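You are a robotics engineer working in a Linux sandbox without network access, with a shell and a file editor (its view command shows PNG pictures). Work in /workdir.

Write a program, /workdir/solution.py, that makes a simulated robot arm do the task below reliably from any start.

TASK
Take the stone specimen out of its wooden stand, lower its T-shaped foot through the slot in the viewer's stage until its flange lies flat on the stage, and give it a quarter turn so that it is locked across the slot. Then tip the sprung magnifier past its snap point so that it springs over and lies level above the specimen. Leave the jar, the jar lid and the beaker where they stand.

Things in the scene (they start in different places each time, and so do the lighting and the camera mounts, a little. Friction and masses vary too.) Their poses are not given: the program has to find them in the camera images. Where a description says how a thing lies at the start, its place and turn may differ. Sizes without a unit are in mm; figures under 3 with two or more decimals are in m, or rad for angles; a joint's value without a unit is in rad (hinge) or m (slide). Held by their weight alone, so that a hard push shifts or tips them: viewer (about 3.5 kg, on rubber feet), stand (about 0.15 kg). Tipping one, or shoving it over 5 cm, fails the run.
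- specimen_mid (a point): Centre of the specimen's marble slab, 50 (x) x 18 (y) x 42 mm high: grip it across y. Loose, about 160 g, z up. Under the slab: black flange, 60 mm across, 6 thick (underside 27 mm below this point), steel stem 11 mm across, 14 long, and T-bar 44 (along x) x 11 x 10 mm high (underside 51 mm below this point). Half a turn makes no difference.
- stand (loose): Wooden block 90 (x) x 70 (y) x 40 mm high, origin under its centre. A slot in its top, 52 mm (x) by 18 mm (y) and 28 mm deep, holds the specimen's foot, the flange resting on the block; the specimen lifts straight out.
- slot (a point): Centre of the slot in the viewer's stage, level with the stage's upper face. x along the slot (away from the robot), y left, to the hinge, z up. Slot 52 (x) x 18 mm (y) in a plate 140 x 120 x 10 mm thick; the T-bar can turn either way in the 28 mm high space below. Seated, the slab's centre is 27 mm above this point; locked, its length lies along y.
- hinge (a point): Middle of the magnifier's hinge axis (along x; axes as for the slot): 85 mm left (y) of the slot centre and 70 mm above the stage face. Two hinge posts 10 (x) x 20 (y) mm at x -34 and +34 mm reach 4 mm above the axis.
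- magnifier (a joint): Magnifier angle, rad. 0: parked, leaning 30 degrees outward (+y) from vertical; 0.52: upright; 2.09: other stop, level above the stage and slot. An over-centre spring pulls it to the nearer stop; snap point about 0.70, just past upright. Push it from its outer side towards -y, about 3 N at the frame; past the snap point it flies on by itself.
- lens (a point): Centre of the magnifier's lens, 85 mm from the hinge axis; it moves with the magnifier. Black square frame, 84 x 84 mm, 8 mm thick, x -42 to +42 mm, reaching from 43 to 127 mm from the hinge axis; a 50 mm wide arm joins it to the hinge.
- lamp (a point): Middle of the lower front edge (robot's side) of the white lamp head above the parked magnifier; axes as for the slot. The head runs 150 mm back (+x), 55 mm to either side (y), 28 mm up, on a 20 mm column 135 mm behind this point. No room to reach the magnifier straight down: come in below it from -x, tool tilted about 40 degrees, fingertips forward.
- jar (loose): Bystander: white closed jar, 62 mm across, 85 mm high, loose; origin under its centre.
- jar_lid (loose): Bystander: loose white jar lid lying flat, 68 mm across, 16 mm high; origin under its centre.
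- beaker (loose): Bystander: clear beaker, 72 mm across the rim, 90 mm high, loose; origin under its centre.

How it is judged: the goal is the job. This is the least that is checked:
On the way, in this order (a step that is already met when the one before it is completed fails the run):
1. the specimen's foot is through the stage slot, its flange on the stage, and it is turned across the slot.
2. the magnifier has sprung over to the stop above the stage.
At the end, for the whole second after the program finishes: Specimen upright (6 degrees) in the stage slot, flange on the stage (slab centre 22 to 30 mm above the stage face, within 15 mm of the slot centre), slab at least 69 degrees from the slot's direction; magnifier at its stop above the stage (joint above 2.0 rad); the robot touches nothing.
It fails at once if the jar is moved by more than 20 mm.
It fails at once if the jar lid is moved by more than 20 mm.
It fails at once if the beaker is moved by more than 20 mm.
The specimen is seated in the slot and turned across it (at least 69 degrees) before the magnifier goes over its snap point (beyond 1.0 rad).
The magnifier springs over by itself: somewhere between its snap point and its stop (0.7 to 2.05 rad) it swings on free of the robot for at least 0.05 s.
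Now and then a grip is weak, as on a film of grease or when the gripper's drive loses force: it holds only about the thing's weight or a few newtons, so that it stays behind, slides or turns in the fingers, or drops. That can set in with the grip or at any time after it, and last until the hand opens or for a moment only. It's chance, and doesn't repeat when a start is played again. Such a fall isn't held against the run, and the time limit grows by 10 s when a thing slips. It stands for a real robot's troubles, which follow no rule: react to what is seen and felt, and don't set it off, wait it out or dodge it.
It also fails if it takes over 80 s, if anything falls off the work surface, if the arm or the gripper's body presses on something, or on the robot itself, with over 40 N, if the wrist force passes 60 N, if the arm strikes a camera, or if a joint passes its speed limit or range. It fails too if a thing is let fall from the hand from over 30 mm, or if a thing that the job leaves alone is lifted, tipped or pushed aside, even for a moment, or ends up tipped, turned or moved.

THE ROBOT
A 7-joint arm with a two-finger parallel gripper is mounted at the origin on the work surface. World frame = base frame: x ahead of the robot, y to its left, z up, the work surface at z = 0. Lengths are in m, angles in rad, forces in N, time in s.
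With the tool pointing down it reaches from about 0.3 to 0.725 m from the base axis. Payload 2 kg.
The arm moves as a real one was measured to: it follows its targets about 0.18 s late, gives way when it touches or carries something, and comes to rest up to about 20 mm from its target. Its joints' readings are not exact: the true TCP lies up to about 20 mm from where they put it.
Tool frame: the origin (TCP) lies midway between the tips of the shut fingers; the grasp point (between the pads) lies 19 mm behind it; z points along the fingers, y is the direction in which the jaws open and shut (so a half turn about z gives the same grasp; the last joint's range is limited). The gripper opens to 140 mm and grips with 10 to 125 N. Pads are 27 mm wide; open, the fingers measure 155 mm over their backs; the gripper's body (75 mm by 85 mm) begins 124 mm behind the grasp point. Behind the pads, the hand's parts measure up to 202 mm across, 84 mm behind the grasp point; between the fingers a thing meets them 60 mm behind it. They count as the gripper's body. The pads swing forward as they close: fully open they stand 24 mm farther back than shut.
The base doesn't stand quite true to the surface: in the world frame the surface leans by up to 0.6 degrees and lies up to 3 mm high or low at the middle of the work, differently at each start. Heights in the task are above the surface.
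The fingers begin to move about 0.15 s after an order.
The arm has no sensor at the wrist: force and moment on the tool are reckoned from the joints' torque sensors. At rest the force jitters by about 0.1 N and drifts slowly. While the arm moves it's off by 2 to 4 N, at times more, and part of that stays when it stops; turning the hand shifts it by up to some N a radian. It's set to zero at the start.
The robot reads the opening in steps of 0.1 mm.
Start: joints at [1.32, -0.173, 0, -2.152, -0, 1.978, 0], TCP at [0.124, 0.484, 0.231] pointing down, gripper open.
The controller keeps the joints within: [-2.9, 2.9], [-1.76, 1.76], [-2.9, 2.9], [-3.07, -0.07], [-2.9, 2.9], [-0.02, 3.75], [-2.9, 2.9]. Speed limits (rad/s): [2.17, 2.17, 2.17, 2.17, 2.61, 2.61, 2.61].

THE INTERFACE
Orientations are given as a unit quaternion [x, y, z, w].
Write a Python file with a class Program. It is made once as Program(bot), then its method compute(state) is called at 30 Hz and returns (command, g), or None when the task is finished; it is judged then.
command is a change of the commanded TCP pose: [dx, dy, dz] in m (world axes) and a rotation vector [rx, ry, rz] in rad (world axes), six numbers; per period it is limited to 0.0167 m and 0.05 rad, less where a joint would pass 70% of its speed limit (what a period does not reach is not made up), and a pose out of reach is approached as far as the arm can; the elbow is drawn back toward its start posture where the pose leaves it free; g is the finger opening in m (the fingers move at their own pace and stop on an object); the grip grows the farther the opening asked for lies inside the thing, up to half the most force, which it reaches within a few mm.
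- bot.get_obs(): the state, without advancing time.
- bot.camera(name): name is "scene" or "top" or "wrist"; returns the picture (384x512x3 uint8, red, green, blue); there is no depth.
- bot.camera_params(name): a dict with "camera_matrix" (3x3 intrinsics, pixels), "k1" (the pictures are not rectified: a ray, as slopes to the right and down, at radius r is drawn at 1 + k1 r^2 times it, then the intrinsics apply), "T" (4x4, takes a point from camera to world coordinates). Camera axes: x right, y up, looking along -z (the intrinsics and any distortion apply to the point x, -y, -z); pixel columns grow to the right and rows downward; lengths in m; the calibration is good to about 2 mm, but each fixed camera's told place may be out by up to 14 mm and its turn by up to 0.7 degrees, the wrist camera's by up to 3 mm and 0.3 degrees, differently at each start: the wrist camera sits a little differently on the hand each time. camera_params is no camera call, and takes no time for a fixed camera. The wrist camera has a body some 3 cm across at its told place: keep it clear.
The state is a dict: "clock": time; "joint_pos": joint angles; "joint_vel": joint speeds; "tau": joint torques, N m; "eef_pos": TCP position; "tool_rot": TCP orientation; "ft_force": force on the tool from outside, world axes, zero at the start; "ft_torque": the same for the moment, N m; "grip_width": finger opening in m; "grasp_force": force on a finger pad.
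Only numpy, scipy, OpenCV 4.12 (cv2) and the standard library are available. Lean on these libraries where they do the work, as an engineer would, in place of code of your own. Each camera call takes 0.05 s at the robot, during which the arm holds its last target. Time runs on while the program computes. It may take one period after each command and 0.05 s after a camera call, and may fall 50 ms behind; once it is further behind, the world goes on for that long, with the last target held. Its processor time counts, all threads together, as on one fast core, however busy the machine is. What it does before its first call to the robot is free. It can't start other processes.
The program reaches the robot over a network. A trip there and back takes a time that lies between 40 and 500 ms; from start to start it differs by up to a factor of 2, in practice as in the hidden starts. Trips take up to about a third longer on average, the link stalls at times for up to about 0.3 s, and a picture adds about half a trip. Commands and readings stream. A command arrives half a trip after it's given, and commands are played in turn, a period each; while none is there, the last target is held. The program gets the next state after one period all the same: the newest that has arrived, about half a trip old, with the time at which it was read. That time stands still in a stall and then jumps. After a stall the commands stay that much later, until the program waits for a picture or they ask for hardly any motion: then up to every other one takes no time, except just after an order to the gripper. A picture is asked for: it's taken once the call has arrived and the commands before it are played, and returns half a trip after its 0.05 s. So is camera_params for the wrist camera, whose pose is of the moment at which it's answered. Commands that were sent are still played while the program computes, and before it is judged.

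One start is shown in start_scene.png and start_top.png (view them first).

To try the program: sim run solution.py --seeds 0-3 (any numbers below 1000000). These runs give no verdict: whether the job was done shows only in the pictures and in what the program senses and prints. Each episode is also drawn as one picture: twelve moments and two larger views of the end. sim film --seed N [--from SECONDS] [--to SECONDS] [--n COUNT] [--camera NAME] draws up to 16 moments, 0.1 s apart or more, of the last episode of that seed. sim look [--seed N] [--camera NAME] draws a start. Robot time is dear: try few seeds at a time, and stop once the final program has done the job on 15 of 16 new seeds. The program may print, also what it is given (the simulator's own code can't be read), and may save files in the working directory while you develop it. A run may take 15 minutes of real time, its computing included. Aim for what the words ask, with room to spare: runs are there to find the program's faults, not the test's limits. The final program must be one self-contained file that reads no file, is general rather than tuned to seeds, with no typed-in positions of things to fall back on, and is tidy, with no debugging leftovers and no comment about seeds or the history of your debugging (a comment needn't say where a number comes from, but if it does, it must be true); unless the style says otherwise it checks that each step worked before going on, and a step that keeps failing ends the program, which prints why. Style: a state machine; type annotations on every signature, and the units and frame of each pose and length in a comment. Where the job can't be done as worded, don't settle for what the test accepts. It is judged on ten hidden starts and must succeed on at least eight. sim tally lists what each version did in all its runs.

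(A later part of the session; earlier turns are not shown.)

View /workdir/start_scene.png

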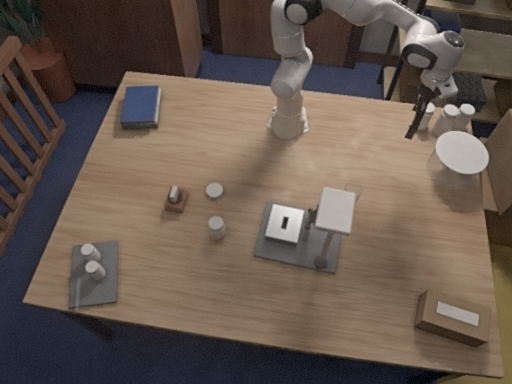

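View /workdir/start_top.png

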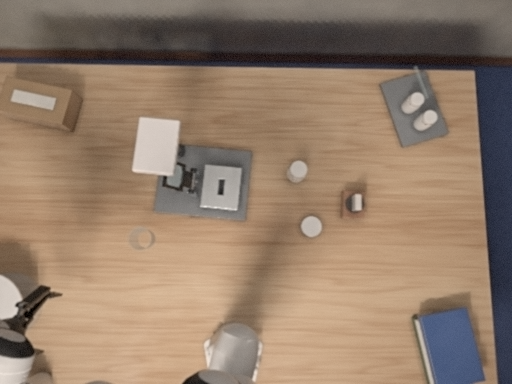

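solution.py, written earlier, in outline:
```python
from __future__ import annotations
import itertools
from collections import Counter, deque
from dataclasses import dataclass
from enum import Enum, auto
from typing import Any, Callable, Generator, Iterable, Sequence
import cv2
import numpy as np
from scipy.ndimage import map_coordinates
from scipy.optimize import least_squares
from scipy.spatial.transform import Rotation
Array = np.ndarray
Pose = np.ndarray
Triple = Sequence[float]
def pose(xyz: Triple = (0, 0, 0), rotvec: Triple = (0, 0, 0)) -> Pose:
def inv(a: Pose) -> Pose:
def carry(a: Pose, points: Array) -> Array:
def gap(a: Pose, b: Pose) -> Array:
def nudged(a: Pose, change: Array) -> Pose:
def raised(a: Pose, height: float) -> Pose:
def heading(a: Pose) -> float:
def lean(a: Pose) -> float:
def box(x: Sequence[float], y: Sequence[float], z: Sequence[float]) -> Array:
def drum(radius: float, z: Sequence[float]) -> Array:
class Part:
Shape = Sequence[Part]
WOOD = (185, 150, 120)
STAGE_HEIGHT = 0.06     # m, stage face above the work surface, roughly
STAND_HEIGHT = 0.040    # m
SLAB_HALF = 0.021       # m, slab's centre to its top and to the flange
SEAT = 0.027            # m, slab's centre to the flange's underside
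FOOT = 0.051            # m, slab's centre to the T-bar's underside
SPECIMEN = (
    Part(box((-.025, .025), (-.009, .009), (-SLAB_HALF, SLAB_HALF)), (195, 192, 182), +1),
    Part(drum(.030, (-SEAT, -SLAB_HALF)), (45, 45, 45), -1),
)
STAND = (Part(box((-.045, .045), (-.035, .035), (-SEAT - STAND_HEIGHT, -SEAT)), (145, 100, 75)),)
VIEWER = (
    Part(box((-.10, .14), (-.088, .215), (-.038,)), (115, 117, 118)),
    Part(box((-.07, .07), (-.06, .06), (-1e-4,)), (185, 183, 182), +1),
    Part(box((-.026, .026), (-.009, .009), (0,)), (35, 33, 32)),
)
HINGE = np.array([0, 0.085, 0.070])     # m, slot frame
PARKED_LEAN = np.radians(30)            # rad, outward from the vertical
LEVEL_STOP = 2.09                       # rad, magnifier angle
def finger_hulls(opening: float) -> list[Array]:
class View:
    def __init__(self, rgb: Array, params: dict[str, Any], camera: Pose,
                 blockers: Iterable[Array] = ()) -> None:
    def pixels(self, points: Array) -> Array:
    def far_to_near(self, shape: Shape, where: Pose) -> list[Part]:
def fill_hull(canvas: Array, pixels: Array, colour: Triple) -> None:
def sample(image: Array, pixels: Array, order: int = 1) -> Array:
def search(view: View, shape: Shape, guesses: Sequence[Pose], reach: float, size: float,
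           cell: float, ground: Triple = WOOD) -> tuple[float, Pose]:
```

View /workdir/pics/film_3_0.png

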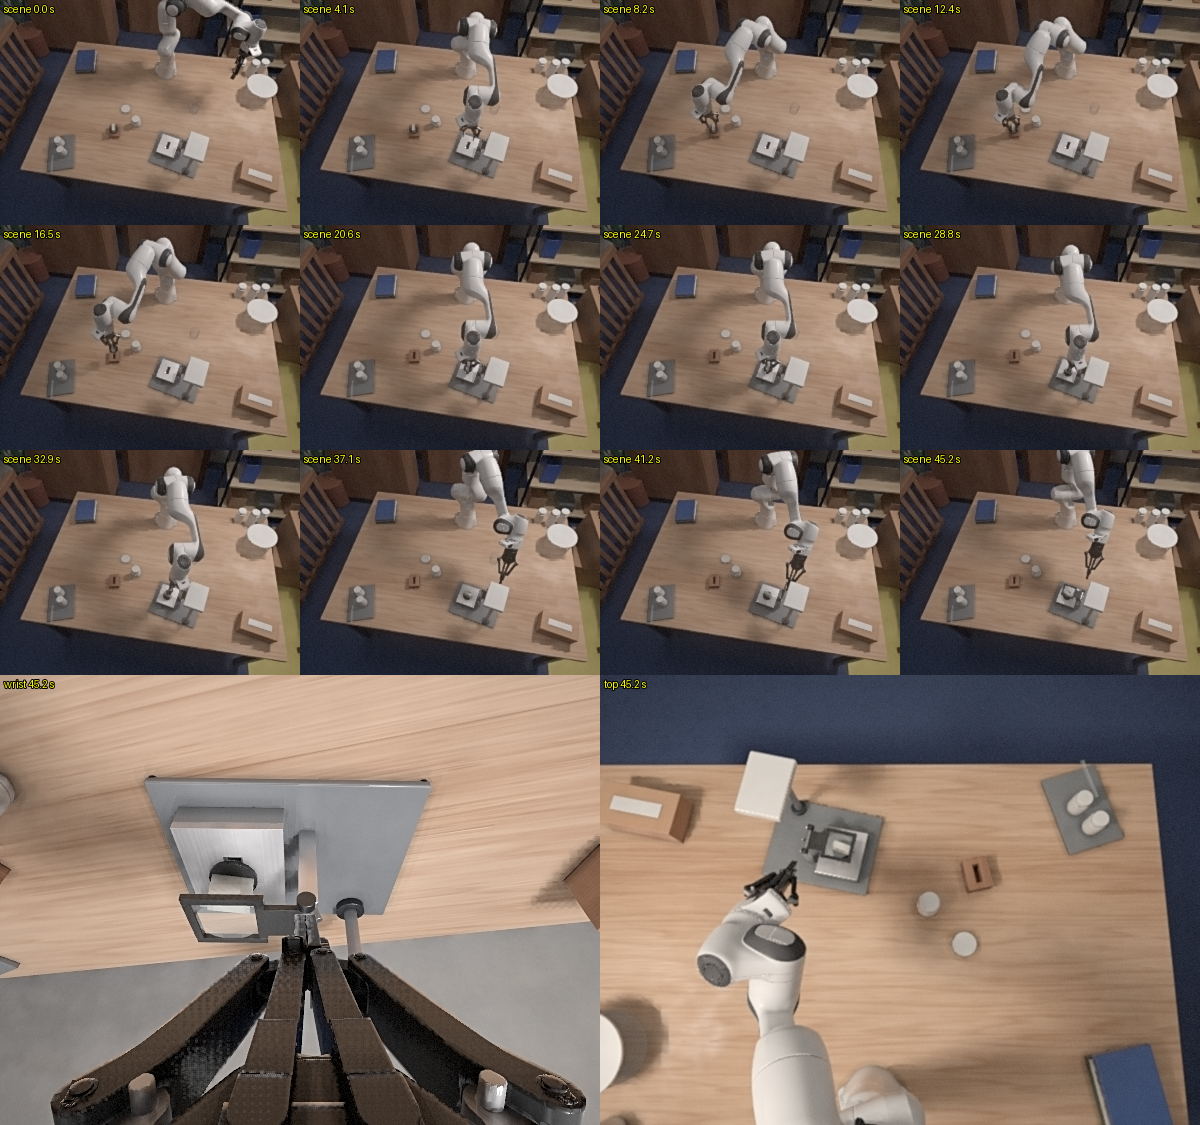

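```bash
cd /workdir; cat > dev/a4.py <<'E'
import sys,pickle; sys.path.insert(0,'.')
import solution as V, numpy as np, cv2
from scipy.spatial.transform import Rotation as R
np.set_printoptions(precision=4,suppress=True,linewidth=220)
DH=[(0,.333,0),(0,0,-1),(0,.316,1),(.0825,0,1),(-.0825,.384,-1),(0,0,1),(.088,0,1)]
def fk(q):
    T=np.eye(4);F=[]
    for (a,d,al),t in zip(DH,q):
        T=T@V.pose((a,0,0),(al*np.pi/2,0,0))@V.pose((0,0,d),(0,0,t));F.append(T)
    return F
def jac(q,p): return np.array([np.r_[np.cross(T[:3,2],p-T[:3,3]),T[:3,2]] for T in fk(q)]).T
def tool(st): return V.pose(st['eef_pos'],R.from_quat(st['tool_rot']).as_rotvec())
def plot(t,rows,name,sc):
    W=1900;H=190;im=np.full((H*len(rows),W,3),255,np.uint8)
    for i,ys in enumerate(rows):
        for g in(-2,-1,0,1,2): cv2.line(im,(0,int(H*i+H/2+g*40)),(W,int(H*i+H/2+g*40)),(220,220,220) if g else (120,120,120))
        for y,c,s in zip(ys,[(255,0,0),(0,0,255),(0,160,0)],sc):
            cv2.polylines(im,[np.c_[(t-t[0])/(t[-1]-t[0])*W,H*i+H/2-np.clip(y/s*40,-93,93)].astype(np.int32)],False,c,1,cv2.LINE_AA)
    for s in range(int(t[0])+1,int(t[-1])+1,2): cv2.putText(im,str(s),(int((s-t[0])/(t[-1]-t[0])*W),12),0,.4,(0,0,0))
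    cv2.imwrite(name,im)
if __name__=='__main__':
    rec=pickle.load(open(f'dev/rec/s0.pkl','rb'));L=rec['log']
    for k in(0,300,900,1150): print((V.inv(fk(L[k][0]['joint_pos'])[-1])@tool(L[k][0]))[:3].ravel())
    t=[];E=[];Vv=[];Js=[];C=[]
    for k in range(10,len(L)):
        st=L[k][0];cmd=V.nudged(L[k-5][1],L[k-5][2]);J=jac(st['joint_pos'],st['eef_pos']);e=V.gap(tool(st),cmd)
        t.append(st['clock']);E.append(np.linalg.pinv(J)@e);Vv.append(st['joint_vel']);Js.append(J);C.append(e)
    t,E,Vv=map(np.array,(t,E,Vv))
    plot(t,[(E[:,i],Vv[:,i]) for i in range(7)],'dev/m.png',(.01,.05))
E
python3 dev/a4.py
```

View /workdir/dev/m.png

```text
[ 1.     -0.     -0.     -0.     -0.      1.     -0.     -0.      0.      0.      1.      0.3509]
[ 1.     -0.      0.      0.      0.      1.     -0.     -0.     -0.      0.      1.      0.3509]
[ 1.     -0.      0.      0.      0.      1.     -0.      0.     -0.      0.      1.      0.3509]
[ 1.     -0.     -0.     -0.      0.      1.     -0.     -0.      0.      0.      1.      0.3509]
```

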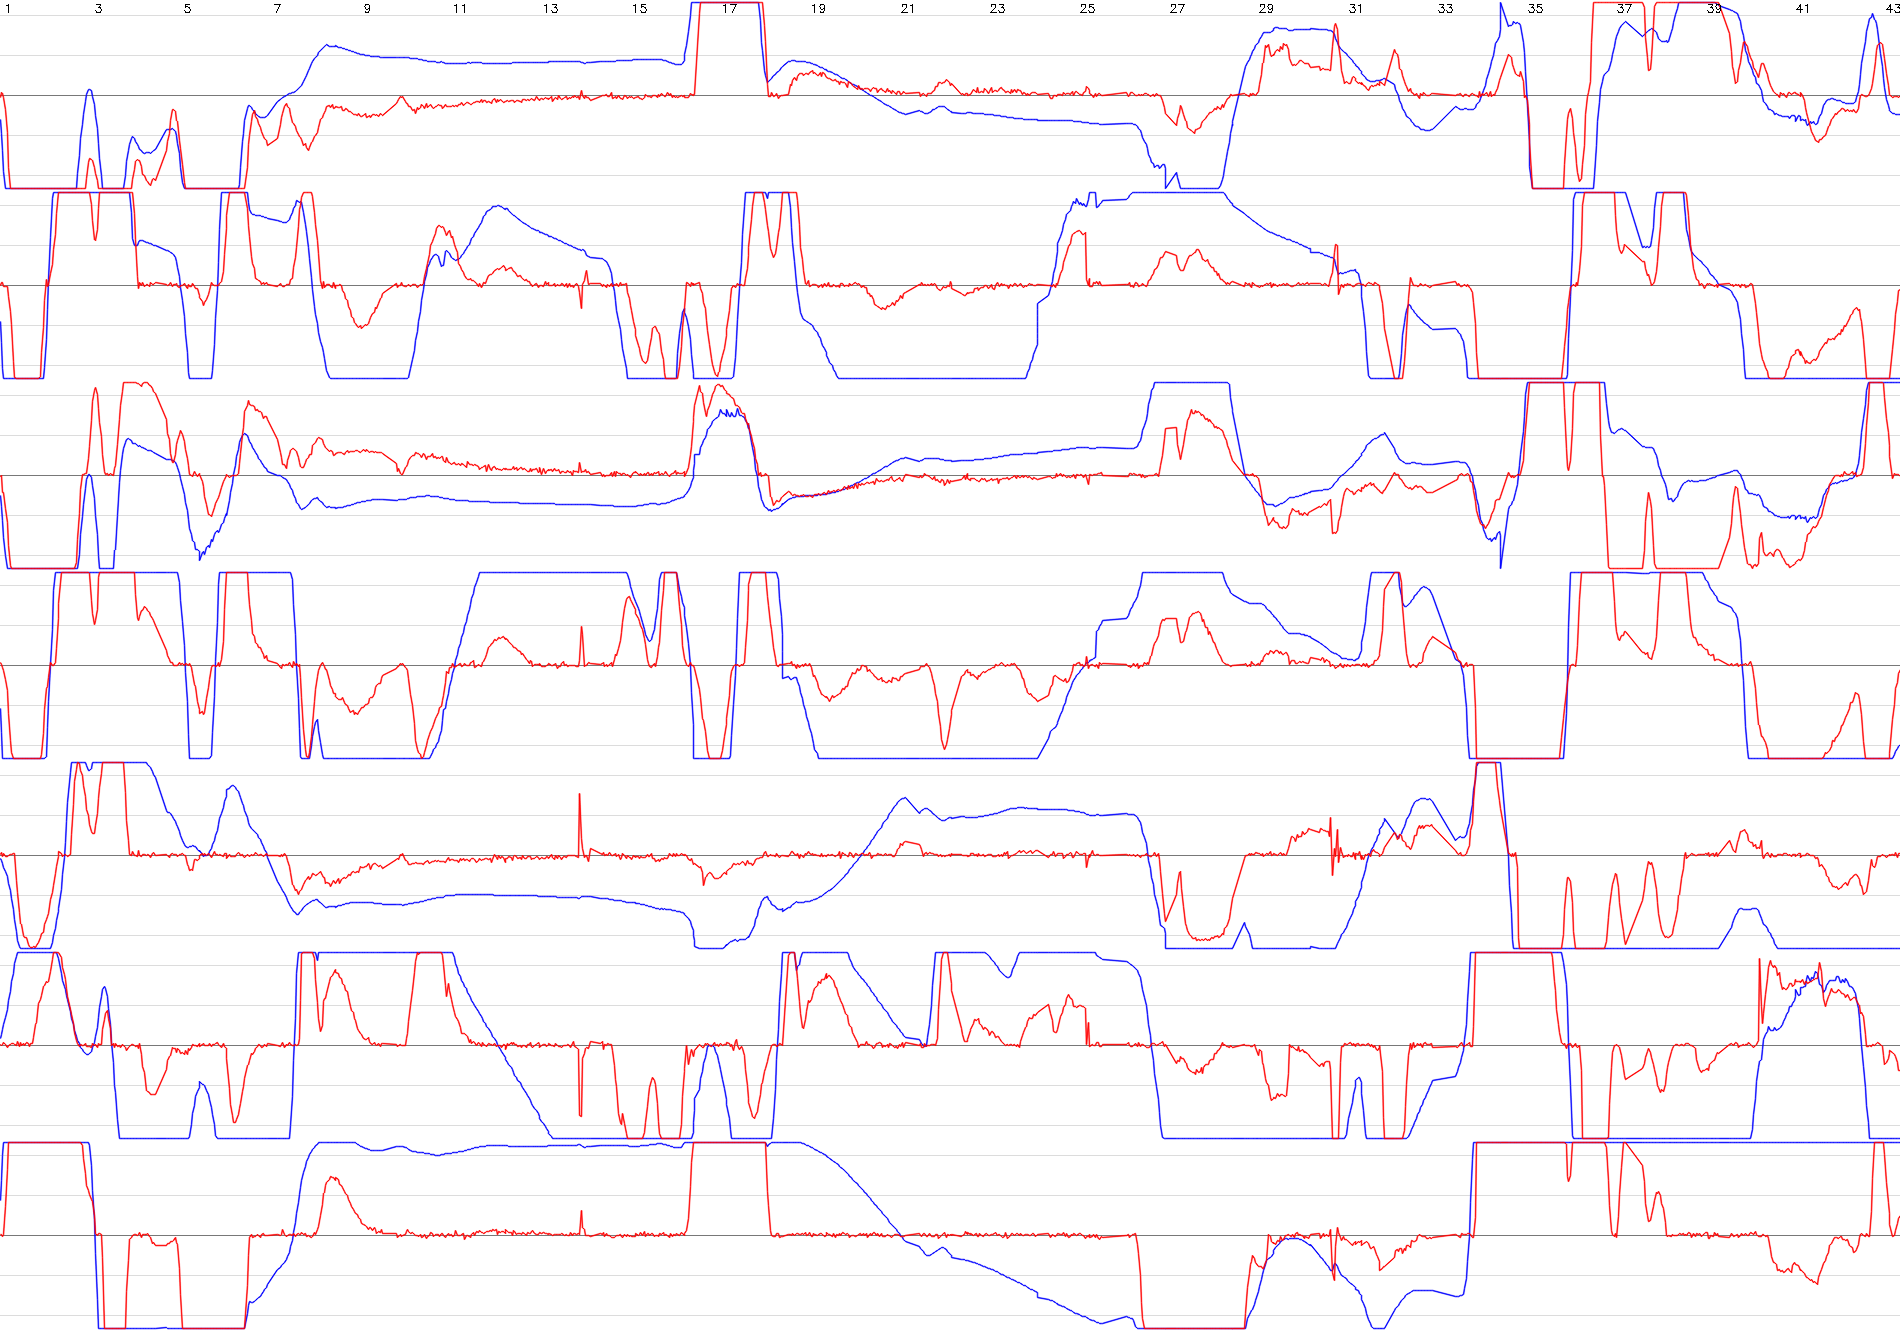

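```bash
cd /workdir; cat > dev/a5.py <<'E'
import sys; sys.path.insert(0,'dev')
from a4 import *
from scipy.optimize import least_squares
rec=pickle.load(open(f'dev/rec/s0.pkl','rb'));L=rec['log']
log,_=pickle.load(open('dev/p1.pkl','rb'))
D=[]
for k in range(10,len(L)):
    st=L[k][0];t=st['clock']
    if 24<t<32 or 39.9<t<41.6: continue
    D.append((st,V.nudged(L[k-5][1],L[k-5][2]),14.5<t<24))
for k in range(10,len(log)): D.append((log[k][0],V.pose(log[k-5][1],R.from_quat(log[k-5][2]).as_rotvec()),False))
E=[];Vv=[];JF=[];G=[];N=[]
for st,cmd,h in D:
    q=st['joint_pos'];J=jac(q,st['eef_pos']);e=np.linalg.pinv(J)@V.gap(tool(st),cmd)
    T=fk(q)[-1];E.append(e);Vv.append(st['joint_vel']);JF.append(jac(q,T[:3,3]+.107*T[:3,2]));G.append(J[2]*-1.6*h);N.append(np.linalg.svd(J)[2][-1])
E,Vv,JF,G,N=map(np.array,(E,Vv,JF,G,N))
A=np.einsum('nai,naj->nij',JF[:,:3],JF[:,:3]);B=np.einsum('nai,naj->nij',JF[:,3:],JF[:,3:])
mv=lambda M,x:np.einsum('nij,nj->ni',M,x)
Kq=np.array([40,30,50,25,35,25,10.])
ok=(np.abs(Vv)>.012)&(np.abs(Vv).max(1)<.2)[:,None]
def tau(x): return Kq*E+x[0]*mv(A,E)+x[1]*mv(B,E)+G-x[2]*mv(A,Vv)-x[3]*mv(B,Vv)-x[4:11]*Vv-x[11:18]
def res(x): return (tau(x)-x[18:25]*np.sign(Vv))[ok]
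for kx in(200,400,750):
    r=least_squares(lambda y:res(np.r_[kx,y]),np.r_[15,40,2,np.ones(7)*4,np.zeros(7),np.ones(7)*.5],loss='soft_l1',f_scale=.1);x=np.r_[kx,r.x]
    print(x[:4],x[4:11],x[11:18],x[18:],np.median(np.abs(r.fun)),ok.sum(0),sep='\n  ')
    if kx==400: T=tau(x)
plot(np.arange(len(T))/30,[(T[:,i],Vv[:,i]) for i in range(7)],'dev/m.png',(.7,.05))
E
python3 dev/a5.py
```

View /workdir/dev/m.png

```text
[200.       5.2224  19.2517   3.4651]
  [ 9.6198  2.6457  0.6769  3.3202 -4.3043  3.0758  0.0462]
  [ 0.1809 -0.8236 -0.1144  0.0784 -0.0281 -0.245   0.0605]
  [-0.0398  1.0274 -0.0334  1.0899  0.6556  0.7483  0.2053]
  0.1872207864343718
  [524 345 581 420 204 330 153]
[400.      12.7293  55.0165   4.1799]
  [12.0629  0.8505 -1.1576  6.5538 -5.8939  2.9424  0.9584]
  [ 0.2268 -1.4425 -0.1372  0.5473 -0.0116 -0.1661  0.0769]
  [-0.1012  1.4712 -0.012   1.036   0.775   0.8315  0.275 ]
  0.2501998306743541
  [524 345 581 420 204 330 153]
[750.      27.477  119.2679   6.3278]
  [15.5656 -4.555  -4.6775 11.8758 -9.1418  2.5073  1.5052]
  [ 0.2936 -2.6718 -0.1634  1.3391  0.012  -0.064   0.1084]
  [-0.2015  2.3409  0.0435  0.9691  1.0253  1.0234  0.4432]
  0.39333247091462964
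  [524 345 581 420 204 330 153]
```

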